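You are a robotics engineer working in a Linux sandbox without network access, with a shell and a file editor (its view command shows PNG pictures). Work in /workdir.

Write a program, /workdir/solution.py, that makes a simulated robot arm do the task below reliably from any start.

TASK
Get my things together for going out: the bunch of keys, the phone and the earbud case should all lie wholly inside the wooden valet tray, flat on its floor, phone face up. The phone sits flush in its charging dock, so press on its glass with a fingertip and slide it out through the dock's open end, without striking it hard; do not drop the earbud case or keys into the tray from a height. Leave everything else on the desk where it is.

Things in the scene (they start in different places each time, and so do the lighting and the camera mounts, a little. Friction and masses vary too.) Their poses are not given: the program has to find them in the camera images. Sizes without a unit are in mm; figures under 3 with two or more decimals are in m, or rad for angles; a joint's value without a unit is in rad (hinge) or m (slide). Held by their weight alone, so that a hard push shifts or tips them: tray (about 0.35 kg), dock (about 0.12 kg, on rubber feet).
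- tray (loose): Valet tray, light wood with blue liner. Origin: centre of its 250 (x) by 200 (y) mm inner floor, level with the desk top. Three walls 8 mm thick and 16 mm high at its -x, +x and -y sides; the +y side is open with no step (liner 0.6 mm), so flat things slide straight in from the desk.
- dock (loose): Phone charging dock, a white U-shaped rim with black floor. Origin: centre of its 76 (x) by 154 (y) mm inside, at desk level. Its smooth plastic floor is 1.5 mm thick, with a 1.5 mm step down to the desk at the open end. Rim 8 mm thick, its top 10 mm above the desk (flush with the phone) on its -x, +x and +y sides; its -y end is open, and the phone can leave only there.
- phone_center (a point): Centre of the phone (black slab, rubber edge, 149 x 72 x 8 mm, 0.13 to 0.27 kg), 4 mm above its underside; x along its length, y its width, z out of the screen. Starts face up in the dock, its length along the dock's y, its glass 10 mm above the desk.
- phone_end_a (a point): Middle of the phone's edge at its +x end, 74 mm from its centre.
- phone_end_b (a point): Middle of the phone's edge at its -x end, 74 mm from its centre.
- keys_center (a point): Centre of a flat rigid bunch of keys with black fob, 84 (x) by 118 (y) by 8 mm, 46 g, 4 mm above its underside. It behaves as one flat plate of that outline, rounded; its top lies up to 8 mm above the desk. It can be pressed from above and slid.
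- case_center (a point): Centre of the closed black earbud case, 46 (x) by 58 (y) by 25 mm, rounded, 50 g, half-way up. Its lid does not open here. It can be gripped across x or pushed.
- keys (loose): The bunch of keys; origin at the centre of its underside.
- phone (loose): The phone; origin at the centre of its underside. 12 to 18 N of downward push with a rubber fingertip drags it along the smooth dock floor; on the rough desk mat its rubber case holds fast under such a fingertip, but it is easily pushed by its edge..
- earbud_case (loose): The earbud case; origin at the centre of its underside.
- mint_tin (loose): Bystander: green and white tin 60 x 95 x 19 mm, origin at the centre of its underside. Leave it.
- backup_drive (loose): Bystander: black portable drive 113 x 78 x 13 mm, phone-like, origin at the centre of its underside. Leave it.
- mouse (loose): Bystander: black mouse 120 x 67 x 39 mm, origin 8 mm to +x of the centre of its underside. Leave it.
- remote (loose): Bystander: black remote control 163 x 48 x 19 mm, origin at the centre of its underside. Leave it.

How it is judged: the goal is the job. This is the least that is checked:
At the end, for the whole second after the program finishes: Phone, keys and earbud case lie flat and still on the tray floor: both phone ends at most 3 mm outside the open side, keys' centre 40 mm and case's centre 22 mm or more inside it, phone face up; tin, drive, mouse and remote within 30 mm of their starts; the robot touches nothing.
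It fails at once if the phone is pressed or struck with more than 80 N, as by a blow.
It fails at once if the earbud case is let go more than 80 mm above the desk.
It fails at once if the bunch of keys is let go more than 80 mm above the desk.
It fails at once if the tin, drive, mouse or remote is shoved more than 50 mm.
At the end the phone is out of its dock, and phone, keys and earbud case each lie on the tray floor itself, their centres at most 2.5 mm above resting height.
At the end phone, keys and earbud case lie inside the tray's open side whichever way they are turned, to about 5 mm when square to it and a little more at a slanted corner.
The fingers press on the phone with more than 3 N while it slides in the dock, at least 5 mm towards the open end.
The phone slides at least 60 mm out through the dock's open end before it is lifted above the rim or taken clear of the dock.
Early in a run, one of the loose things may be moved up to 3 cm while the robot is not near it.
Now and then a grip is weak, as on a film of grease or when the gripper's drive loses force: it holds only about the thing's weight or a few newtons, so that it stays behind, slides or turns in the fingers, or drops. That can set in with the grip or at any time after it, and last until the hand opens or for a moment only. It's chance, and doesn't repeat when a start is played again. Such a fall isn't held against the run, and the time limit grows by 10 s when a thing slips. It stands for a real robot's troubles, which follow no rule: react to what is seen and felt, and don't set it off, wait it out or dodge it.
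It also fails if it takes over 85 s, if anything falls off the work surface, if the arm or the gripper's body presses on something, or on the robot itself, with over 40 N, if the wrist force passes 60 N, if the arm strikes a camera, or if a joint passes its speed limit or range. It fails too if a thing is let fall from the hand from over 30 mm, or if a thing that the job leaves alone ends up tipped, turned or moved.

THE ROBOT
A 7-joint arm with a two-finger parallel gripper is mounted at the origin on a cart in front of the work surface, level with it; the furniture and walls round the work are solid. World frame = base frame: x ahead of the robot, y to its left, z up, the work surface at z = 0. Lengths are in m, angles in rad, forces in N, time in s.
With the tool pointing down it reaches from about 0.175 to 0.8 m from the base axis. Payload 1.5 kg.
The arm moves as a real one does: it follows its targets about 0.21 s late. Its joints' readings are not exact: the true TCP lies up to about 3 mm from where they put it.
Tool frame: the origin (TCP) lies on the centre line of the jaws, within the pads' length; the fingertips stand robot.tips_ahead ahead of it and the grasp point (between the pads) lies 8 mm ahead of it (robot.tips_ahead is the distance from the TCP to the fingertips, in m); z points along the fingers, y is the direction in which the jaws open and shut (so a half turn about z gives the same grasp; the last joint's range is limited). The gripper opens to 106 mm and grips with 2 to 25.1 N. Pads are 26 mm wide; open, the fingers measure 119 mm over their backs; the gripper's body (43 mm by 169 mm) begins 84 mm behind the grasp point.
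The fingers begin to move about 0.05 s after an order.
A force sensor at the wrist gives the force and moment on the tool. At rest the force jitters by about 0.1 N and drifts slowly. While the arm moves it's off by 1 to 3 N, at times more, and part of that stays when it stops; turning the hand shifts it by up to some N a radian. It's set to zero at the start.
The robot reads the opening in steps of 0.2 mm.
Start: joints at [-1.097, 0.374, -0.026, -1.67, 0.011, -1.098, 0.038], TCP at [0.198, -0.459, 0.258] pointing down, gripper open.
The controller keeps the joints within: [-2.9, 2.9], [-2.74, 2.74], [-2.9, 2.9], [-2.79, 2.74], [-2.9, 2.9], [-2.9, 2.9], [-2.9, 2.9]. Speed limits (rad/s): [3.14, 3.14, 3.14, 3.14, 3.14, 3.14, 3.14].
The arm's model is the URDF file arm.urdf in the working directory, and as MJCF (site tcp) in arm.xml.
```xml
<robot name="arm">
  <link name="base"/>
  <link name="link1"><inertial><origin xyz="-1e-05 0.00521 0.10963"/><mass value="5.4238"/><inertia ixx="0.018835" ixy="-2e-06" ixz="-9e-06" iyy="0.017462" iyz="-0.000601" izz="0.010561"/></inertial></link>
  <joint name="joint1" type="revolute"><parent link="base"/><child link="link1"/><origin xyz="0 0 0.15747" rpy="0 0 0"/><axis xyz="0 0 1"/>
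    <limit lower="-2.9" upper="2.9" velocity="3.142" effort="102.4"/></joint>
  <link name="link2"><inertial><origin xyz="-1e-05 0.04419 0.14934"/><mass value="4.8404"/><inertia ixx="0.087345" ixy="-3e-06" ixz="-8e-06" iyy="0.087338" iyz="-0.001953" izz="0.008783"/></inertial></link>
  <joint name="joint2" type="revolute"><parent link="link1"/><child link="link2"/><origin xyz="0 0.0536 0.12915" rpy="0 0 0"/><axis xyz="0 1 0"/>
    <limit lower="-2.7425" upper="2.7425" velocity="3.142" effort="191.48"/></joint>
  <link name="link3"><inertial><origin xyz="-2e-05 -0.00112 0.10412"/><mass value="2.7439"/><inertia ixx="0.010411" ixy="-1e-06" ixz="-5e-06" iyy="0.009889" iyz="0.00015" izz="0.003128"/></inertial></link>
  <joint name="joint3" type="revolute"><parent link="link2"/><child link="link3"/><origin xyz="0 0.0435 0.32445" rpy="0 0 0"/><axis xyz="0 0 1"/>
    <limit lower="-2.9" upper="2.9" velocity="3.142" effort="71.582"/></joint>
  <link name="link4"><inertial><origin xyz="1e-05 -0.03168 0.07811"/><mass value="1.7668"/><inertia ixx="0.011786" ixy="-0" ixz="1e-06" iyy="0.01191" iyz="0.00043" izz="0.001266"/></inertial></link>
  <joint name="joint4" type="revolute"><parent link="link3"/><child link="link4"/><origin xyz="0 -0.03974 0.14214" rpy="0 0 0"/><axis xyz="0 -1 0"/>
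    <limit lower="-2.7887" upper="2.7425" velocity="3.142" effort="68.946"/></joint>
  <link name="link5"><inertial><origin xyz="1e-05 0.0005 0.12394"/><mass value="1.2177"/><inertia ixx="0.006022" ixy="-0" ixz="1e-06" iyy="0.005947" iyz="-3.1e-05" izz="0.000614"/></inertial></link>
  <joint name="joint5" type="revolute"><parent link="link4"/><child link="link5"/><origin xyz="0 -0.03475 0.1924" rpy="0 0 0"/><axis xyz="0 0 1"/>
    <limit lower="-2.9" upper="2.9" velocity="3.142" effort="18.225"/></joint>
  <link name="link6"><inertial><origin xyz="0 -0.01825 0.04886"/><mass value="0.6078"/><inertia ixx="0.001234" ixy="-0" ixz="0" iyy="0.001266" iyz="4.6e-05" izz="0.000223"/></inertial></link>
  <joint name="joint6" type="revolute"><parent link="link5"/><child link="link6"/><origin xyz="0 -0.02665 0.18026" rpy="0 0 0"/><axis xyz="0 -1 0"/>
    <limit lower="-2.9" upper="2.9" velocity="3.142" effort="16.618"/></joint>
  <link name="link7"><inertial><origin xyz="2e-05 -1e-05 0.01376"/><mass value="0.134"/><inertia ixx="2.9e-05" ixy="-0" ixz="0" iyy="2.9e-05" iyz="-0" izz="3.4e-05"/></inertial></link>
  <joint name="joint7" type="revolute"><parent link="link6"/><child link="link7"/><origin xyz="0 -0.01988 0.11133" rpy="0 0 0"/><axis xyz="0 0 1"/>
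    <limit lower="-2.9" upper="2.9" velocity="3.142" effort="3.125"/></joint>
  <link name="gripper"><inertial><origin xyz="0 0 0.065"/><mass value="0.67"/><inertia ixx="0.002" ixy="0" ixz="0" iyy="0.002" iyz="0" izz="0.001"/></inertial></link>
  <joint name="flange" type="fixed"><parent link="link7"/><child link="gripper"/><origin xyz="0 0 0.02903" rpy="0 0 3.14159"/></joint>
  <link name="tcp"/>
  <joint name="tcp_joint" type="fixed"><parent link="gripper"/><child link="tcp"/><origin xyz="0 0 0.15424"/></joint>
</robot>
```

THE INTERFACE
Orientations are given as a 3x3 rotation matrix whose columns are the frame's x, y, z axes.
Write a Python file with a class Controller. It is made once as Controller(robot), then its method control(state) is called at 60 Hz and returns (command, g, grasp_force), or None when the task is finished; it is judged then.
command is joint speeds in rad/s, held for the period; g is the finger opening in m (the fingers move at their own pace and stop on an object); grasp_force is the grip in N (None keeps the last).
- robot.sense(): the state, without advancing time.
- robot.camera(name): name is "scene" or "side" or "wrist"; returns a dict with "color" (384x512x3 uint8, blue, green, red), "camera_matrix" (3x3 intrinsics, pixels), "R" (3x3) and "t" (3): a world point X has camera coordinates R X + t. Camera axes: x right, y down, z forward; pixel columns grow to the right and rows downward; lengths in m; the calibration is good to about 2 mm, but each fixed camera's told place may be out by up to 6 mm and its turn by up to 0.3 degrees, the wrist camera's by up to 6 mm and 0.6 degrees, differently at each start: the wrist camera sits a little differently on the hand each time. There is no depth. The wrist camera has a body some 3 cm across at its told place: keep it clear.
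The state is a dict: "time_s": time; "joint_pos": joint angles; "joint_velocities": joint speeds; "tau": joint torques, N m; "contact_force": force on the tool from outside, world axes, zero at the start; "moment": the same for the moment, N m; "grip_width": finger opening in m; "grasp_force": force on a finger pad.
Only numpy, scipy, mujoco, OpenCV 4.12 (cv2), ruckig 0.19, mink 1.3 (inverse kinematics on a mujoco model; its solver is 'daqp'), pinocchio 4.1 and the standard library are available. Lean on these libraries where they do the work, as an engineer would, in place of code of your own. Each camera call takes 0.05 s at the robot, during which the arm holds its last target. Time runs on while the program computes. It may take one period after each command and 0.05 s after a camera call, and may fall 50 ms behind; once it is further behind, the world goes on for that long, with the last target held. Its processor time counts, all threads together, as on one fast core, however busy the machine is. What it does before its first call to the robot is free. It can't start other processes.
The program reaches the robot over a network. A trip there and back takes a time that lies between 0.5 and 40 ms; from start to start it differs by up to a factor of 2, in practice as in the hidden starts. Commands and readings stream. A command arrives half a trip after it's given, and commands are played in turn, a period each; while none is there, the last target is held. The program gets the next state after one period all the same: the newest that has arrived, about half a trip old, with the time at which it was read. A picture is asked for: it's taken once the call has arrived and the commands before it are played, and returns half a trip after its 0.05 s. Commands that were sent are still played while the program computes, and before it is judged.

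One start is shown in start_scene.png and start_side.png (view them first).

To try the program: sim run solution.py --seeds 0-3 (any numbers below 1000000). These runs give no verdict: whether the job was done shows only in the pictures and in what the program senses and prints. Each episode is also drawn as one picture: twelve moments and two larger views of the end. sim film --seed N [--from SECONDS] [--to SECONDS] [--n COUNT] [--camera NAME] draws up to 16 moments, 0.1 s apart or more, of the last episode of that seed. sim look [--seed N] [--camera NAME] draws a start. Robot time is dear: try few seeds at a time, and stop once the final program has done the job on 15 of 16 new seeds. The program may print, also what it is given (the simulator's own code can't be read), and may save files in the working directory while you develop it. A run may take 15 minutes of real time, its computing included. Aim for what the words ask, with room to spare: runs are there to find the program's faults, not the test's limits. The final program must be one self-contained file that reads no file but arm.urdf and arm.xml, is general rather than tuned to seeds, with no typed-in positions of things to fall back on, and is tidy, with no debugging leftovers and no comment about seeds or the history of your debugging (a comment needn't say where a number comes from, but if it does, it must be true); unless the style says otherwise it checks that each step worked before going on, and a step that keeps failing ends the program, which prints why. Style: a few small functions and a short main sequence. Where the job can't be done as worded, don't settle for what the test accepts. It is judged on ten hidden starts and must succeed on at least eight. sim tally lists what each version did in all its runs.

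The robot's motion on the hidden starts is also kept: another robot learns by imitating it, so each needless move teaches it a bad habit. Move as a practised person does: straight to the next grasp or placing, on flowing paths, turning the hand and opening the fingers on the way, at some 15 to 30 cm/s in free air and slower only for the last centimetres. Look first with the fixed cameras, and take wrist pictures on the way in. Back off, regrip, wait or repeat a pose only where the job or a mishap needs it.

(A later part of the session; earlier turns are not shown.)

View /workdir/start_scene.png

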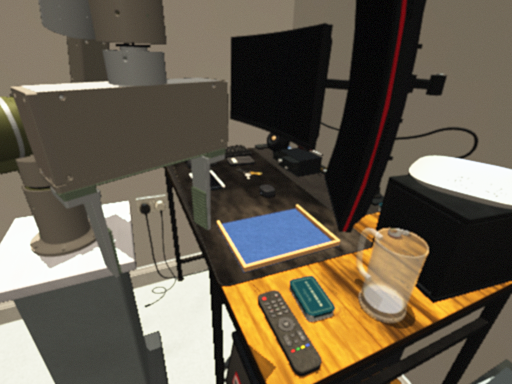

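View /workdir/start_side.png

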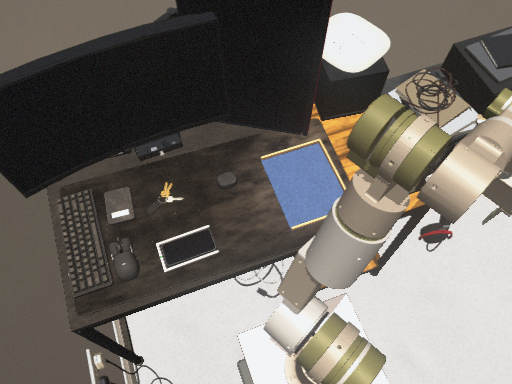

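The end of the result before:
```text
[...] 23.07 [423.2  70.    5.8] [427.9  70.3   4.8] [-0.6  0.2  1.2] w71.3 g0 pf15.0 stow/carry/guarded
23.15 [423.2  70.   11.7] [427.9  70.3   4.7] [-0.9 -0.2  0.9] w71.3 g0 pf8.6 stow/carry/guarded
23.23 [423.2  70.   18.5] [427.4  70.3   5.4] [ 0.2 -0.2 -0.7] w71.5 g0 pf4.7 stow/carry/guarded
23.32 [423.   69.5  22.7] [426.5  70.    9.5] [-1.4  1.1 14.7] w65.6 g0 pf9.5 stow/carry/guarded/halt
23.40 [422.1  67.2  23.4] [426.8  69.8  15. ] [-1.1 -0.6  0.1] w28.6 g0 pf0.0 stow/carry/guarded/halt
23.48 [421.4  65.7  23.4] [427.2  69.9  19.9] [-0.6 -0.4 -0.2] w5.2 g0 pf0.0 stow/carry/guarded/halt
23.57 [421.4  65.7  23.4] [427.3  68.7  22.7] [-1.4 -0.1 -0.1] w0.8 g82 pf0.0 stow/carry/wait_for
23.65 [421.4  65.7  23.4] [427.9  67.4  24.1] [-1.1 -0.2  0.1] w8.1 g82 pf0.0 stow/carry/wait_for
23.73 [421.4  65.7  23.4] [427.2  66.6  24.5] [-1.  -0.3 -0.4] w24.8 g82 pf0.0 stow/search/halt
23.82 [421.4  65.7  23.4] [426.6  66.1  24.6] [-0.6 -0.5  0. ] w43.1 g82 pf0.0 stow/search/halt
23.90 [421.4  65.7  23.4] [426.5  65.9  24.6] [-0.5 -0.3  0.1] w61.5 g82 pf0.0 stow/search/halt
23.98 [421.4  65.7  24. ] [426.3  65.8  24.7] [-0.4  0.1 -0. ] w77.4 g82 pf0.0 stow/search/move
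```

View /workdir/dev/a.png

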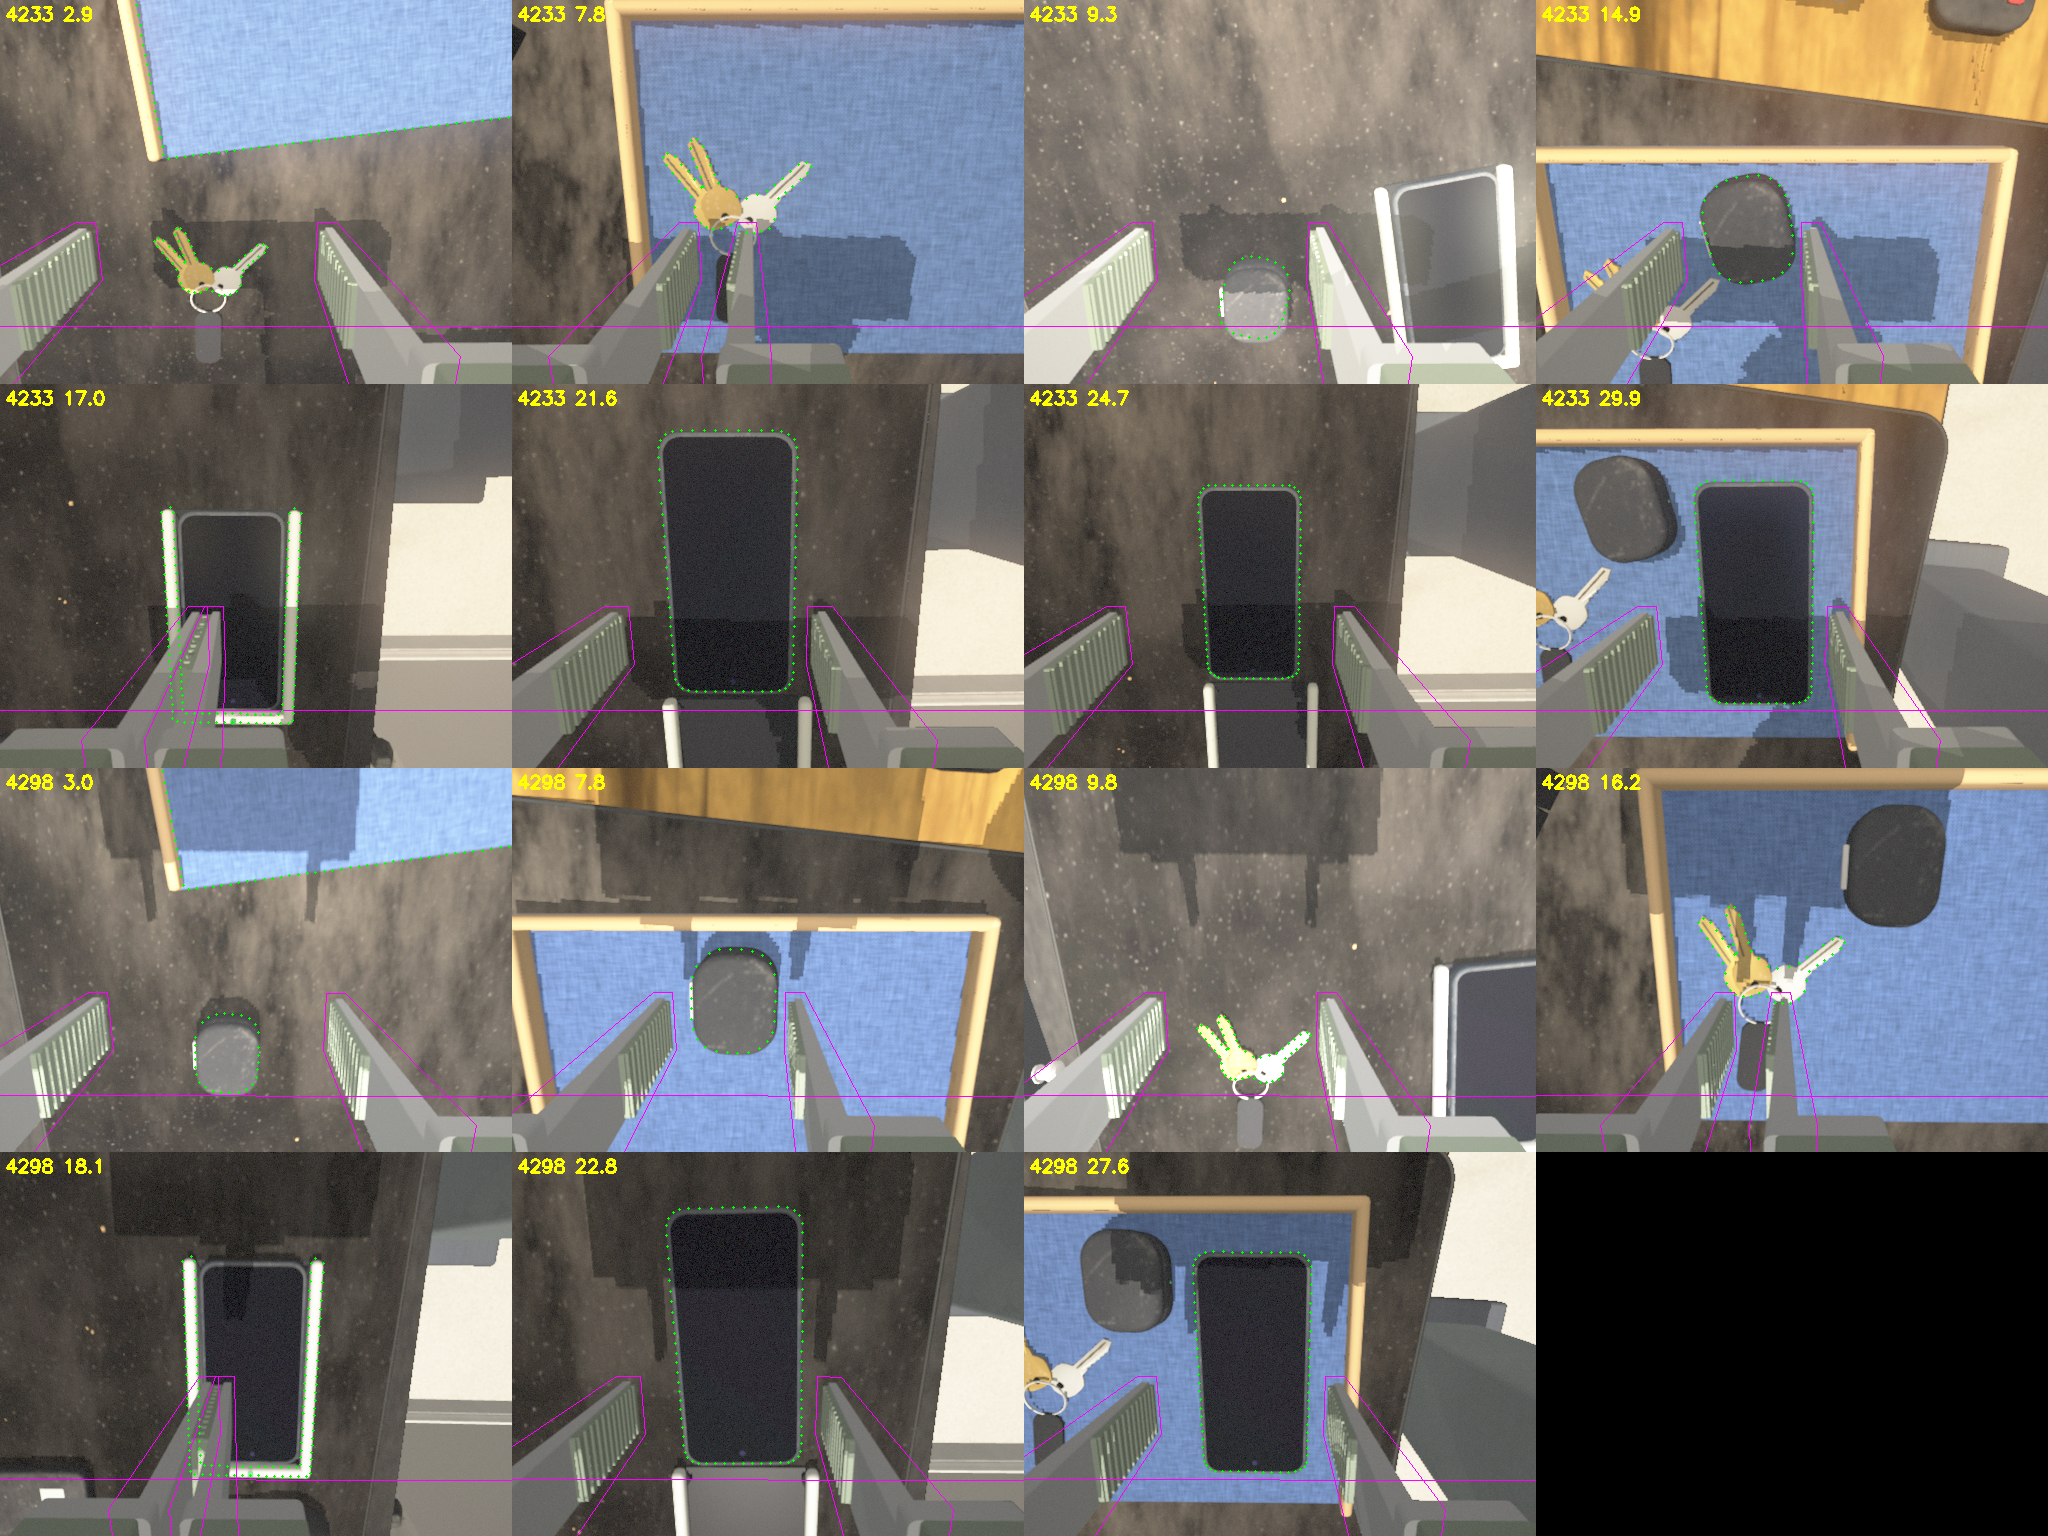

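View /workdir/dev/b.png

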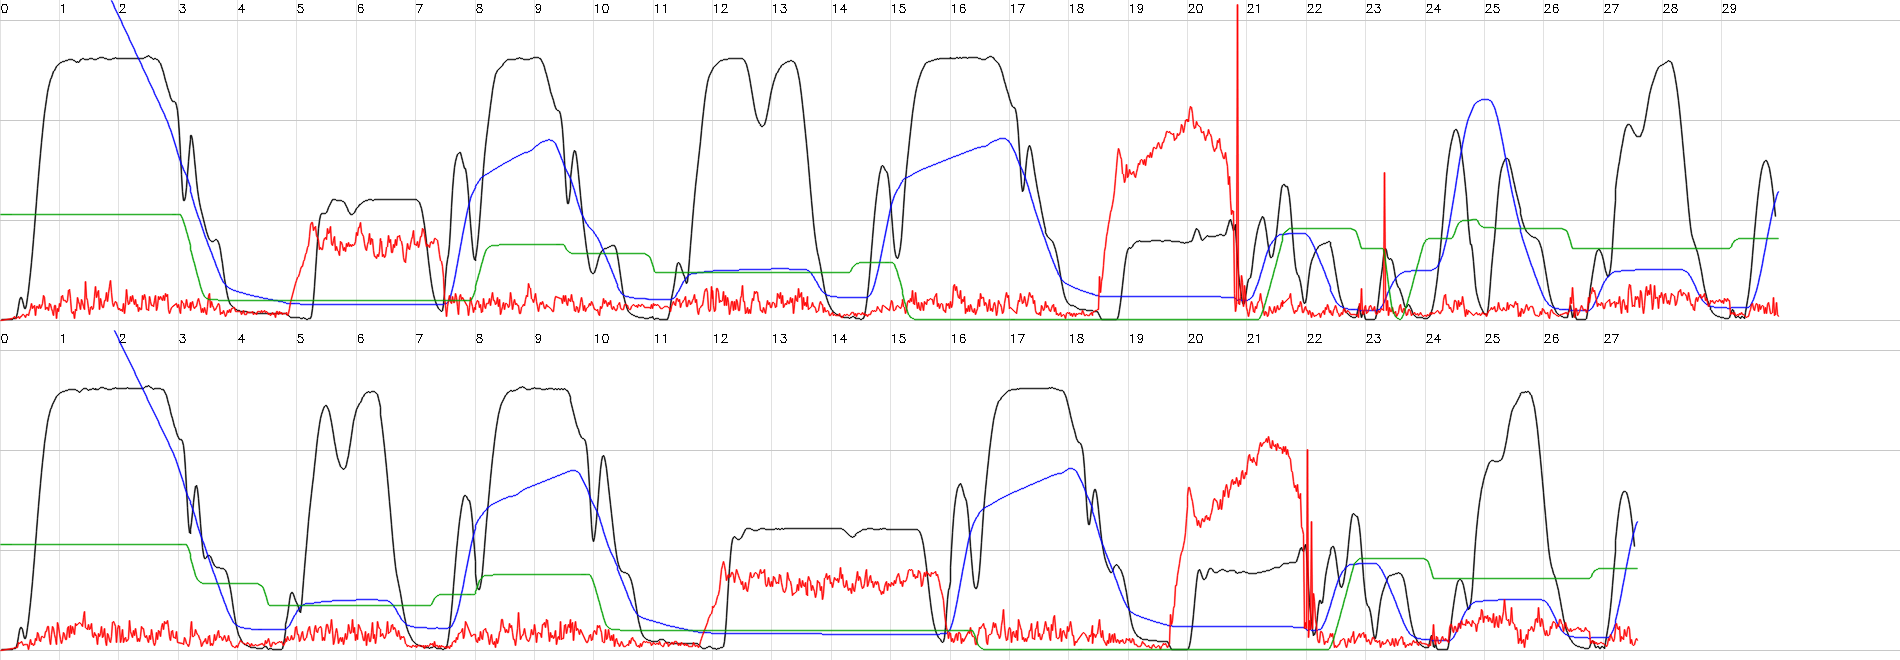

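```bash
cd /workdir; python - <<'E'
s=open('solution.py').read()
def rep(a,b):
    global s
    assert s.count(a)==1,(s.count(a),a); s=s.replace(a,b)
rep("0.26, 0.12, 0.08\nLOOK_HEIGHT, HOVER_HEIGHT = 0.09, 0.042","0.26, 0.15, 0.08\nACCELERATION, JERK = 0.8, 6.0\nFAR_LOOK, NEAR_LOOK, HOVER = 0.13, 0.085, 0.042     # heights of the fingertips")
rep("TRIES = 4\n","TRIES = 4\nSTART_JOINTS = [-1.097, 0.374, -0.026, -1.67, 0.011, -1.098, 0.038]     # the servos' first target\n")
rep("[0.8], [6.0]","[ACCELERATION], [JERK]")
rep("return pose if scores.max() > 0.25","return pose if scores.max() > 0.3")
rep("hand = [box_corners((-0.022, 0.022), (-0.09, 0.09), (-0.075, -0.068))]","hand = [box_corners((-0.016, 0.016), (-0.09, 0.09), (-0.075, -0.069))]")
i=s.index("class Arm:"); 
s=s[:i]+'''class Arm:
    """Moves the hand along legs that add up where they overlap in time, which rounds the corners."""

    def __init__(self, tips_ahead):
        model = mujoco.MjModel.from_xml_path('arm.xml')
        self.target, self.sensed = (mink.Configuration(model, np.array(START_JOINTS)) for _ in range(2))
        self.hand = mink.FrameTask('tcp', 'site', position_cost=1.0, orientation_cost=0.5, gain=1.0)
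        self.elbow = mink.PostureTask(model, cost=[0, 0, 0.02, 0, 0, 0, 0])
        self.elbow.set_target_from_configuration(self.target)
        self.tips_ahead = tips_ahead
        tool = self.target.get_transform_frame_to_world('tcp', 'site').as_matrix()
        self.goal = np.array([*tool[:3, 3] + tips_ahead * tool[:3, 2], np.arctan2(tool[0, 0], -tool[1, 0])])
        self.legs, self.pace = [], 1.0
        self.opening, self.grip_force = 0.106, 10.0

    def read(self, state):
        self.sensed.update(state['joint_pos'])
        self.tool = self.sensed.get_transform_frame_to_world('tcp', 'site').as_matrix()
        self.tip = self.tool[:3, 3] + self.tips_ahead * self.tool[:3, 2]
        self.width, self.pad_force = state['grip_width'], state['grasp_force']
        self.force = state['contact_force']

    def setpoint(self):
        return self.goal - sum(leg.shift_left() for leg in self.legs)

    def command(self):
        for leg in self.legs:
            leg.time += DT * self.pace
        self.legs = [leg for leg in self.legs if leg.time_left() > 0]
        x, y, z, yaw = self.setpoint()
        down = mink.SO3.from_z_radians(yaw - np.pi / 2) @ mink.SO3.from_x_radians(np.pi)
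        self.hand.set_target(mink.SE3.from_rotation_and_translation(down, np.array([x, y, z + self.tips_ahead])))
        speeds = mink.solve_ik(self.target, [self.hand, self.elbow], DT, 'daqp', damping=1e-6).clip(-2.5, 2.5)
        self.target.integrate_inplace(speeds, DT)
        return speeds, self.opening, self.grip_force

    def head_for(self, speed, pose=None, z=None):
        """Add a leg to a new (x, y, yaw), a new height, or both."""
        x, y, yaw = self.goal[[0, 1, 3]] if pose is None else pose
        goal = np.array([min(x, MAX_X), y, self.goal[2] if z is None else z, yaw])
        self.legs.append(Leg(goal - self.goal, speed))
        self.goal = goal

    def finish(self, overlap=0.0):
        """Go on until only `overlap` seconds of motion are left."""
        while any(leg.time_left() > overlap for leg in self.legs):
            yield

    def move(self, speed, pose=None, z=None, overlap=0.0):
        self.head_for(speed, pose, z)
        yield from self.finish(overlap)

    def pass_by(self, speed, pose, z=None):
        """Move until the braking begins, so that the next leg keeps up the speed."""
        yield from self.move(speed, pose, z, overlap=speed / ACCELERATION + ACCELERATION / JERK)

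    def halt(self):
        while self.legs and self.pace > 0:
            self.pace = max(self.pace - 0.1, 0)
            yield
        self.goal, self.legs, self.pace = self.setpoint(), [], 1.0

    def guarded(self, motion, sound=lambda: True):
        """Run a motion; stop and return False if it stops being sound or the hand meets a hard force."""
        for _ in motion:
            if not sound() or np.linalg.norm(self.force) > FORCE_LIMIT:
                yield from self.halt()
                return False
            yield
        return True

    def arrive(self, tolerance):
        """Let the lagging arm catch up with its goal."""
        yield from wait_for(lambda: abs(self.tip[2] - self.goal[2]) < tolerance
                            and np.linalg.norm(self.tip - self.goal[:3]) < 3 * tolerance, 0.4)

    def touch(self, speed):
        """Creep down until the fingertips touch; the arm's lag then builds up the pressure."""
        for _ in range(int(0.012 / speed / DT)):
            if self.pad_force > 0.4 or self.force[2] > 8:
                return True
            self.goal[2] -= speed * DT
            yield
        return False

    def pressing(self, motion, force):
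        """Run a motion while holding a downward force, which the two pads share."""
        for _ in motion:
            self.goal[2] += 2.5e-4 * (2 * self.pad_force - force) * DT
            yield


def wait_for(condition, timeout):
    for _ in range(int(timeout / DT)):
        if condition():
            return True
        yield
    return False


# ---------------------------------------------------------------- the job

class Controller:
    def __init__(self, robot):
        self.robot, self.arm = robot, Arm(robot.tips_ahead)
        self.pose = {}
        self.desk = 0.0     # the desk's height by the arm's readings; corrected at each touch
        self.steps = self.job()

    def control(self, state):
        self.arm.read(state)
        try:
            next(self.steps)
        except StopIteration:
            return None
        except Failure as failure:
            print(f'Stopped: {failure}.')
            return None
        return self.arm.command()

    def job(self):
        self.survey()
        near, far = sorted(('keys', 'case'), key=lambda name: to_frame(self.pose['tray'], self.pose[name][:2])[1])
        view = yield from self.approach(near, FAR_LOOK)
        self.update(view, 'tray')
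        yield from self.stow(near, then=far)
        yield from self.approach(far)
        yield from self.stow(far, then='dock')
        view = yield from self.approach('dock')
        yield from self.undock(view)
        yield from self.stow('phone')
        print('The keys, the earbud case and the phone are in the tray.')

    # Finding things

    def survey(self):
        """Find everything with the fixed cameras, and calibrate the wrist camera."""
        side = View(self.robot.camera('side'))
        for name, turn in (('tray', 0.4), ('dock', 0.3), ('keys', 0.7), ('case', 0.8)):
            self.pose[name] = side.locate(name, *WORKSPACE, turn)
            if self.pose[name] is None:
                raise Failure(f'the side camera does not show the {name}')
        self.tray_in_scene = View(self.robot.camera('scene')).locate('tray', self.pose['tray'], 0.05, 0.2)
        self.arm.read(self.robot.sense())
        self.wrist = WristCamera(self.robot, self.arm.tool)

    def follow_tray(self):
        """Allow for the tray having been moved since the scene camera last saw it."""
        before, tray = self.tray_in_scene, self.pose['tray']
        now = View(self.robot.camera('scene')).locate('tray', tray, 0.05, 0.2)
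        if before is None or now is None or apart(now, before) < 0.005:
            return
        # The wrist camera may have seen the move already.
        self.pose['tray'] = min(tray, tray + now - before, key=lambda pose: apart(pose, now))
        self.tray_in_scene = now

    def update(self, view, name, reach=0.045, turn=0.3):
        """Correct a thing's pose from a view; False if the view doesn't show it."""
        pose = view.locate(name, self.pose[name], reach, turn)
        if pose is None:
            return False
        if name in GRIP:    # a half turn gives the same grasp: take the one the last joint can reach
            pose[2] = (pose[2] + 0.8) % np.pi - 0.8
        self.pose[name] = pose
        return True

    def spot(self, name, ahead=0.0):
        """The hand's (x, y, yaw) over a thing's centre, or some way along its y axis."""
        return np.array([*to_world(self.pose[name], (0, ahead)), self.pose[name][2]])

    def lookout(self, name, height):
        """Where the hand starts its descent to a thing: from there the wrist camera sees all of it."""
        return self.spot(name, WORK_SPOT.get(name, 0) - 0.65 * height)

    def approach(self, name, height=NEAR_LOOK):
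        """Fly in to a thing, and refine its pose with a wrist picture on the way."""
        arm, spot = self.arm, self.spot(name, WORK_SPOT.get(name, 0))
        arm.opening = 0.0 if name == 'dock' else max(arm.opening, 0.075)
        yield from arm.pass_by(FREE_SPEED, self.lookout(name, height), height)
        arm.head_for(FREE_SPEED, spot, HOVER)
        yield from wait_for(lambda: np.linalg.norm(arm.tip[:2] - spot[:2]) < 0.8 * height, 1.0)
        view = self.wrist.view()
        return view if self.update(view, name, turn=0.5) else (yield from self.search(name))

    def search(self, name):
        """Look from higher up for a thing that is not where it should be."""
        arm = self.arm
        yield from arm.halt()
        yield from arm.move(FREE_SPEED, z=0.11, overlap=0.4)
        arm.opening = 0.1
        yield from arm.move(FREE_SPEED, self.spot(name))
        yield from arm.arrive(0.01)
        view = self.wrist.view()
        if not self.update(view, name, 0.10, np.pi / 2):
            raise Failure(f'the {name} cannot be found')
        return view

    # Moving things

    def come_down(self, spot, z, opening):
        """Settle over a spot and lower the fingertips to z above the desk."""
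        self.arm.opening = opening
        yield from self.arm.move(FREE_SPEED, spot, HOVER, overlap=0.3)
        return (yield from self.arm.guarded(self.arm.move(NEAR_SPEED, z=self.desk + z, overlap=0.08)))

    def press(self, spot, top, opening, creep):
        """Put the fingertips on a surface that lies `top` above the desk."""
        touched = (yield from self.come_down(spot, top + 0.004, opening)) and (yield from self.arm.touch(creep))
        if not touched or abs(self.arm.tip[2] - top) > 0.005:
            return False
        self.desk = self.arm.tip[2] - top
        return True

    def into_tray(self, name, speed, hand=(0.0, 0.0)):
        """Bring a thing to its slot, squarely through the tray's open side; `hand` is where it is held."""
        tray, dock = self.pose['tray'], self.pose['dock']
        here, slot = self.pose[name][:2], SLOT[name]
        route = [to_world(tray, slot)]
        depth = to_frame(tray, here)[1]
        if depth > HALF['tray'][1]:
            route.insert(0, to_world(tray, (slot[0], min(depth, HALF['tray'][1] + HALF[name][1] + 0.012))))
        (x0, y0), (x1, y1) = to_frame(dock, [here, route[0]])
        x, y = np.add(HALF['dock'], HALF[name]) * (1, -1) + (0.018, 0)
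        if name != 'phone' and y0 > y and np.interp(y, [y1, y0], [x1, x0]) < x:
            route.insert(0, to_world(dock, (x, y)))     # round the dock's corner
        for point in route:
            for _ in self.arm.pass_by(speed, (*(point + turned(hand, tray[2])), tray[2])):
                self.pose[name] = np.array([*self.arm.tip[:2], self.arm.setpoint()[3]])     # in case it is lost
                yield

    def slide_keys(self):
        arm = self.arm
        if not (yield from self.press(self.spot('keys', WORK_SPOT['keys']), 0.008, opening=0.020, creep=0.006)):
            return False
        self.follow_tray()
        slide = chain(self.into_tray('keys', SLIDE_SPEED, to_frame(self.pose['keys'], arm.goal[:2])), arm.finish())
        return (yield from arm.guarded(arm.pressing(slide, 7.0), lambda: arm.tip[2] > self.desk + 0.005))

    def undock(self, view):
        """Drag the phone out through the dock's open end with a fingertip on its glass."""
        arm, dock = self.arm, self.pose['dock']
        out = -HALF['dock'][1] - HALF['phone'][1]       # along the dock, its centre when it is just out
        self.pose['phone'] = dock.copy()
        self.update(view, 'phone', reach=(0.004, 0.035), turn=0.02)
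        for force in np.linspace(15.0, 18.0, TRIES):
            along = min(to_frame(dock, self.pose['phone'][:2])[1], 0)
            if (yield from self.press(self.spot('dock', along + WORK_SPOT['dock']), 0.010, opening=0.0, creep=0.008)):
                self.pose['phone'] = self.spot('dock', out - 0.008)
                drag = arm.move(NEAR_SPEED, self.spot('phone', WORK_SPOT['dock']), overlap=0.35)
                # Ease off before the end, so that the phone leaves the floor's step softly.
                yield from arm.guarded(chain(arm.pressing(drag, force), arm.move(NEAR_SPEED, z=arm.goal[2] + 0.001)))
            arm.head_for(FREE_SPEED, z=HOVER)
            yield from wait_for(lambda: arm.tip[2] > self.desk + 0.011, 0.5)
            arm.opening = 2 * HALF['phone'][0] + FINGER_ROOM
            arm.head_for(FREE_SPEED, self.spot('phone'))
            yield from wait_for(lambda: np.linalg.norm(arm.tip[:2] - arm.goal[:2]) < 0.035 and arm.width > 0.07, 1.0)
            if not self.update(self.wrist.view(), 'phone'):
                self.pose['phone'] = self.spot('dock', out / 2)
                yield from self.search('phone')
            if to_frame(dock, self.pose['phone'][:2])[1] < out + 0.020:
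                return
        raise Failure('the phone does not slide out of its dock')

    def carry(self, name):
        arm, grip, size = self.arm, GRIP[name], 2 * HALF[name][0]
        beyond_reach = max(self.pose[name][0] - MAX_X, 0)
        if not (yield from self.come_down(self.spot(name), grip.height, size + FINGER_ROOM + 2 * beyond_reach)):
            return False
        yield from arm.arrive(0.003)
        arm.opening, arm.grip_force = 0.0, grip.force
        yield
        self.follow_tray()
        gripped = yield from wait_for(lambda: arm.pad_force > 0.6 * grip.force, 0.5)

        def holding():
            return -0.006 < arm.width - size < 0.014

        transfer = chain(arm.move(FREE_SPEED, z=self.desk + grip.height + grip.lift, overlap=0.2),
                         self.into_tray(name, FREE_SPEED), arm.finish(overlap=0.33),
                         arm.move(NEAR_SPEED, z=self.desk + grip.height + 0.001), arm.arrive(0.0015))
        carried = gripped and (yield from arm.guarded(transfer, holding))
        if arm.pad_force > 0 or holding():
            arm.opening = arm.width + 0.010
            yield from wait_for(lambda: arm.pad_force == 0, 0.2)
        return carried

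    def in_slot(self, name):
        outline = to_world(self.pose[name], OUTLINES[name][1][:, :2])
        return np.all(np.abs(to_frame(self.pose['tray'], outline) - SLOT[name]) < np.add(HALF[name], SLACK[name]))

    def leave(self, name, then):
        """Rise and set off for the next thing, checking on the way that this one lies in its slot."""
        arm, tray = self.arm, self.pose['tray']
        self.pose[name] = np.array([*to_world(tray, SLOT[name]), tray[2]])
        yield from arm.move(FREE_SPEED, z=0.07, overlap=0.42)
        if then:
            arm.head_for(FREE_SPEED, self.lookout(then, NEAR_LOOK), NEAR_LOOK)
        yield from wait_for(lambda: arm.tip[2] > (0.035 if then else 0.065), 1.0)
        view = self.wrist.view()
        self.update(view, 'tray', 0.02, 0.1)
        return self.update(view, name, 0.03, 0.5) and self.in_slot(name)

    def stow(self, name, then=None):
        """Put a thing in its slot, finding it anew and trying again after a mishap."""
        for _ in range(TRIES):
            moved = yield from self.slide_keys() if name == 'keys' else self.carry(name)
            if moved and (yield from self.leave(name, then)):
                return
            print(f'The {name} did not get to the right place in the tray; looking again.')
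            yield from self.search(name)
            if self.in_slot(name):
                return
        raise Failure(f'the {name} could not be put in the tray')
'''
rep("PRESS_SPOT = {'dock': (0.0, 0.050), 'keys': (0.0, -0.005)}      # in the thing's frame\n","FINGER_ROOM = 0.020     # how much wider than a thing the jaws open for it\nWORK_SPOT = {'dock': 0.050, 'keys': -0.005}     # where the fingertips press, along the thing's y axis\n")
head,tail=s.split("# ---------------------------------------------------------------- vision")
head=head.replace("chain(","path(").replace("from collections import namedtuple\n","from collections import namedtuple\nfrom itertools import chain\n")
head=head.replace('def edge(','''def apart(a, b):
    """How far two poses of the tray differ, taking a turn by how far it moves the corners."""
    return np.linalg.norm((a - b) * (1, 1, np.hypot(*HALF['tray'])))


def edge(''')
s=head+"# ---------------------------------------------------------------- vision"+tail
# z of the ease-off leg must be read when it starts
rep("""                # Ease off before the end, so that the phone leaves the floor's step softly.
                yield from arm.guarded(chain(arm.pressing(drag, force), arm.move(NEAR_SPEED, z=arm.goal[2] + 0.001)))
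""","""                if (yield from arm.guarded(arm.pressing(drag, force))):
                    # Ease off before the end, so that the phone comes softly down the floor's step.
                    yield from arm.move(NEAR_SPEED, z=arm.goal[2] + 0.001)
""")
open('solution.py','w').write(s)
w=open('dev/wrap.py').read()
w=w.replace("            _pk.dump","""            print('end'); v=View(self.robot.camera('side')); f=_REC['views'][0]['fits'][1][4]; v.locate('dock',f,.04,.2)
            _pk.dump""")
open('dev/wrap.py','w').write(w)
E
sh dev/go.sh 3-6
```

```text
seed 3: ran (25.46 s)
  peaks (forces smoothed over 0.04 s; joint_speed as a share of its limit): {'wrist_N': 19.96, 'joint_speed': 0.22}
  printed:
     0.00 f=443 tray  ([0.472, -0.199, 0.009], 'd', [-47.7, -228.6, 0.5]) 0.55 24ms
     0.00 f=443 dock  ([0.415, 0.229, -0.054], 'd', [-104.6, 198.9, -3.1]) 0.91 36ms
     0.00 f=443 keys  ([0.581, 0.042, 0.453], 'd', [60.8, 11.6, 26.0]) 0.62 116ms
     0.00 f=443 case  ([0.573, 0.224, -0.141], 'd', [53.4, 194.3, -8.1]) 0.59 40ms
     0.00 f=278 tray  ([0.468, -0.195, 0.019], 'd', [-4.2, 4.0, 0.6]) 0.82 21ms
     2.78 f=345 keys  ([0.579, 0.043, 0.456], 'd', [-1.7, 1.6, 0.1]) 0.94 16ms
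     2.78 f=345 tray  ([0.466, -0.195, 0.005], 'd', [-6.7, 3.7, -0.2]) 0.44 24ms
     4.52 f=278 tray  ([0.448, -0.194, 0.018], 'd', [-17.3, 0.8, 0.7]) 0.82 19ms
     7.12 f=345 tray  None 0.21 28ms
     7.12 f=345 keys  ([0.518, -0.174, -0.076], 'd', [-0.1, 2.4, -4.6]) 0.82 16ms
     8.72 f=345 case  ([0.573, 0.227, -0.201], 'd', [-0.1, 2.7, -3.4]) 0.79 12ms
     9.66 f=278 tray  ([0.448, -0.194, 0.017], 'd', [2.5, 0.4, 0.8]) 0.82 24ms
    13.40 f=345 tray  None 0.21 32ms
    13.40 f=345 case  ([0.451, -0.252, -0.008], 'd', [1.6, 0.0, -0.7]) 0.91 16ms
    15.47 f=345 dock  ([0.415, 0.229, -0.066], 'd', [-0.8, 0.5, -0.7]) 0.71 24ms
    15.47 f=345 phone ([0.414, 0.227, -0.062], 'd', [-0.2, -1.9, 0.3]) 0.74 16ms
    19.75 f=345 phone ([0.407, 0.076, -0.039], 'd', [3.0, 5.9, 1.6]) 1.0 12ms
    20.71 f=278 tray  ([0.448, -0.194, 0.017], 'd', [2.5, 0.8, 0.7]) 0.81 20ms
    23.99 f=345 tray  ([0.447, -0.198, 0.002], 'd', [1.4, -3.1, -0.1]) 0.33 30ms
    23.99 f=345 phone ([0.376, -0.196, 0.001], 'd', [0.4, 1.8, -0.1]) 1.0 20ms
    The keys, the earbud case and the phone are in the tray.
    rec 4145 desk 0.0019 mount [ 0.8 -0.  -1.9 -1.2] -0.7030205726623535
      keys off slot [-1.5  5.6] -4.5
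      case off slot [0.4 3.1] -0.5
      phone off slot [-0.9  4.7] -0.0
    end
    23.99 f=443 dock  ([0.416, 0.229, -0.054], 'd', [0.2, 0.0, 0.0]) 0.89 12ms
seed 4: ran (25.11 s, 0.06 s of it while the program computed)
  peaks (forces smoothed over 0.04 s; joint_speed as a share of its limit): {'wrist_N': 19.66, 'joint_speed': 0.26}
  printed:
     0.00 f=443 tray  ([0.5, -0.183, -0.083], 'd', [-19.9, -212.9, -4.8]) 0.66 28ms
     0.00 f=443 dock  ([0.431, 0.228, -0.053], 'd', [-89.4, 198.2, -3.0]) 0.83 46ms
     0.00 f=443 keys  ([0.574, 0.056, -0.132], 'd', [54.4, 26.1, -7.5]) 0.61 120ms
     0.00 f=443 case  ([0.598, 0.242, 0.115], 'd', [77.7, 211.8, 6.6]) 0.57 50ms
     0.00 f=278 tray  ([0.502, -0.18, -0.082], 'd', [1.7, 2.4, 0.1]) 0.74 25ms
     2.83 f=345 keys  ([0.579, 0.053, -0.131], 'd', [4.7, -3.3, 0.0]) 0.94 16ms
     2.83 f=345 tray  ([0.501, -0.185, -0.091], 'd', [1.1, -2.3, -0.4]) 0.47 28ms
     4.47 f=278 tray  ([0.493, -0.164, -0.083], 'd', [-8.2, 20.8, 0.5]) 0.74 16ms
     6.86 f=345 tray  ([0.496, -0.17, -0.099], 'd', [3.4, -0.6, -0.4]) 0.37 24ms
     6.86 f=345 keys  ([0.564, -0.155, -0.143], 'd', [-1.4, 2.6, -2.9]) 0.81 20ms
     8.45 f=345 case  ([0.604, 0.239, 0.029], 'd', [6.5, -2.6, -5.0]) 0.7 8ms
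     9.46 f=278 tray  ([0.493, -0.164, -0.082], 'd', [-2.9, 5.3, 0.9]) 0.73 32ms
    13.14 f=345 tray  ([0.492, -0.17, -0.091], 'd', [-3.5, -0.1, 0.4]) 0.41 19ms
    13.14 f=345 case  ([0.494, -0.226, -0.032], 'd', [1.3, 1.2, 3.8]) 0.95 13ms
    15.13 f=345 dock  ([0.435, 0.224, -0.061], 'd', [4.1, -4.6, -0.5]) 0.65 20ms
    15.13 f=345 phone ([0.434, 0.225, -0.059], 'd', [-0.3, 1.4, 0.1]) 0.69 12ms
    19.46 f=345 phone ([0.428, 0.073, -0.058], 'd', [3.0, 8.8, 0.2]) 0.96 20ms
    20.48 f=278 tray  ([0.493, -0.164, -0.083], 'd', [0.7, 5.9, 0.5]) 0.72 28ms
    23.63 f=345 tray  ([0.492, -0.171, -0.091], 'd', [-0.6, -1.3, -0.0]) 0.33 28ms
    23.63 f=345 phone ([0.423, -0.165, -0.089], 'd', [0.5, 1.1, 0.1]) 1.0 24ms
    The keys, the earbud case and the phone are in the tray.
    rec 4346 desk 0.0019 mount [ 1.7 -0.2  5.1 -2. ] -0.6331911683082581
      keys off slot [-1.1  4.5] -3.0
      case off slot [4.8 3.1] 3.4
      phone off slot [0.8 2.4] 0.1
    end
    23.63 f=443 dock  ([0.431, 0.227, -0.045], 'd', [0.8, -1.3, 0.4]) 0.83 16ms
seed 5: ran (25.27 s)
  peaks (forces smoothed over 0.04 s; joint_speed as a share of its limit): {'wrist_N': 20.37, 'joint_speed': 0.24}
  printed:
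     0.00 f=443 tray  ([0.495, -0.172, 0.043], 'd', [-24.6, -201.6, 2.5]) 0.7 20ms
     0.00 f=443 dock  ([0.443, 0.231, -0.003], 'd', [-76.8, 201.1, -0.2]) 0.87 32ms
     0.00 f=443 keys  ([0.578, 0.048, 0.423], 'd', [58.1, 18.2, 24.2]) 0.66 112ms
     0.00 f=443 case  ([0.573, 0.246, 0.329], 'd', [52.7, 216.0, 18.8]) 0.67 32ms
     0.00 f=278 tray  ([0.497, -0.171, 0.045], 'd', [1.9, 0.9, 0.1]) 0.75 20ms
     2.84 f=345 keys  ([0.597, 0.03, 0.418], 'd', [19.1, -17.9, -0.3]) 0.96 20ms
     2.84 f=345 tray  ([0.491, -0.173, 0.035], 'd', [-4.5, -1.5, -0.5]) 0.45 28ms
     4.56 f=278 tray  ([0.497, -0.171, 0.044], 'd', [6.6, 2.4, 0.5]) 0.75 24ms
     6.92 f=345 tray  None 0.15 28ms
     6.92 f=345 keys  ([0.562, -0.15, -0.022], 'd', [-0.5, 3.0, -3.3]) 0.81 20ms
     8.53 f=345 case  ([0.575, 0.242, 0.259], 'd', [2.6, -4.2, -4.0]) 0.64 16ms
     9.49 f=278 tray  ([0.497, -0.171, 0.044], 'd', [6.5, 2.4, 0.5]) 0.75 16ms
    13.19 f=345 tray  ([0.491, -0.174, 0.032], 'd', [0.4, -1.3, -0.2]) 0.39 16ms
    13.19 f=345 case  ([0.497, -0.229, 0.105], 'd', [1.1, 2.4, 4.0]) 0.91 8ms
    15.22 f=345 dock  ([0.444, 0.224, -0.018], 'd', [1.0, -7.2, -0.8]) 0.66 16ms
    15.22 f=345 phone ([0.444, 0.227, -0.008], 'd', [-0.0, 3.6, 0.5]) 0.73 16ms
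    19.55 f=345 phone ([0.445, 0.073, 0.004], 'd', [3.4, 8.5, 1.2]) 1.0 12ms
    20.57 f=278 tray  ([0.497, -0.171, 0.045], 'd', [6.1, 3.8, 0.7]) 0.74 12ms
    23.79 f=345 tray  ([0.492, -0.176, 0.032], 'd', [0.6, -1.4, 0.0]) 0.33 28ms
    23.79 f=345 phone ([0.421, -0.178, 0.031], 'd', [0.0, 1.3, -0.0]) 1.0 20ms
    The keys, the earbud case and the phone are in the tray.
    rec 4442 desk 0.002 mount [ 4.7  1.3  3.  -0.3] -0.698072075843811
      keys off slot [-1.3  5.9] -3.1
      case off slot [0.4 5.1] 4.2
      phone off slot [-0.4  2.8] -0.1
    end
    23.79 f=443 dock  ([0.444, 0.23, 0.001], 'd', [0.8, -1.1, 0.2]) 0.86 12ms
seed 6: ran (26.06 s)
  peaks (forces smoothed over 0.04 s; joint_speed as a share of its limit): {'wrist_N': 19.6, 'joint_speed': 0.25}
  printed:
     0.00 f=443 tray  ([0.492, -0.189, -0.032], 'd', [-28.0, -218.7, -1.8]) 0.63 24ms
     0.00 f=443 dock  ([0.454, 0.245, -0.03], 'd', [-65.6, 214.8, -1.7]) 0.86 36ms
     0.00 f=443 keys  ([0.567, 0.209, 0.276], 'd', [46.7, 178.8, 15.8]) 0.72 104ms
     0.00 f=443 case  ([0.564, 0.067, -0.096], 'd', [43.8, 37.0, -5.5]) 0.69 36ms
     0.00 f=278 tray  ([0.491, -0.185, -0.022], 'd', [-0.8, 4.0, 0.6]) 0.78 16ms
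     2.79 f=345 case  ([0.561, 0.064, -0.018], 'd', [-3.2, -2.9, 4.5]) 0.9 7ms
     2.79 f=345 tray  ([0.484, -0.192, -0.037], 'd', [-7.6, -3.2, -0.3]) 0.44 20ms
     3.95 f=278 tray  ([0.473, -0.194, -0.023], 'd', [-11.0, -2.3, 0.8]) 0.78 24ms
     7.11 f=345 tray  ([0.467, -0.202, -0.035], 'd', [-0.0, -0.7, 0.2]) 0.41 36ms
     7.11 f=345 case  ([0.468, -0.26, -0.055], 'd', [0.8, -0.3, -1.0]) 1.0 20ms
     8.99 f=345 keys  ([0.563, 0.204, 0.279], 'd', [-4.2, -5.2, 0.1]) 0.96 12ms
    10.44 f=278 tray  ([0.473, -0.194, -0.023], 'd', [7.0, 8.2, 0.7]) 0.77 20ms
    14.03 f=345 tray  ([0.47, -0.201, -0.042], 'd', [3.8, 0.6, -0.4]) 0.37 28ms
    14.03 f=345 keys  ([0.539, -0.184, -0.114], 'd', [-0.1, 2.9, -4.6]) 0.84 16ms
    15.97 f=345 dock  ([0.45, 0.239, -0.037], 'd', [-4.1, -5.7, -0.4]) 0.74 12ms
    15.97 f=345 phone ([0.45, 0.238, -0.034], 'd', [0.0, -1.0, 0.2]) 0.75 8ms
    20.27 f=345 phone ([0.447, 0.085, -0.02], 'd', [2.7, 5.3, 1.0]) 0.99 12ms
    21.23 f=278 tray  ([0.473, -0.194, -0.023], 'd', [3.1, 7.6, 1.1]) 0.77 20ms
    24.58 f=345 tray  ([0.467, -0.202, -0.036], 'd', [-3.5, -0.2, 0.3]) 0.5 28ms
    24.58 f=345 phone ([0.401, -0.2, -0.044], 'd', [0.3, 1.7, -0.1]) 1.0 24ms
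    The keys, the earbud case and the phone are in the tray.
    rec 4502 desk 0.002 mount [ 0.1  1.6 -4.  -1.8] -0.7392054796218872
      keys off slot [-0.5  2.7] -4.4
      case off slot [0.5 0.1] -1.1
      phone off slot [3.8 2.4] -0.4
    end
    24.58 f=443 dock  ([0.455, 0.245, -0.03], 'd', [0.1, -0.0, -0.0]) 0.85 16ms
seed 3 drawn, picture: /workdir/pics/film_9_3.png
seed 4 drawn, picture: /workdir/pics/film_9_4.png
seed 5 drawn, picture: /workdir/pics/film_9_5.png
seed 6 drawn, picture: /workdir/pics/film_9_6.png
4 run
```

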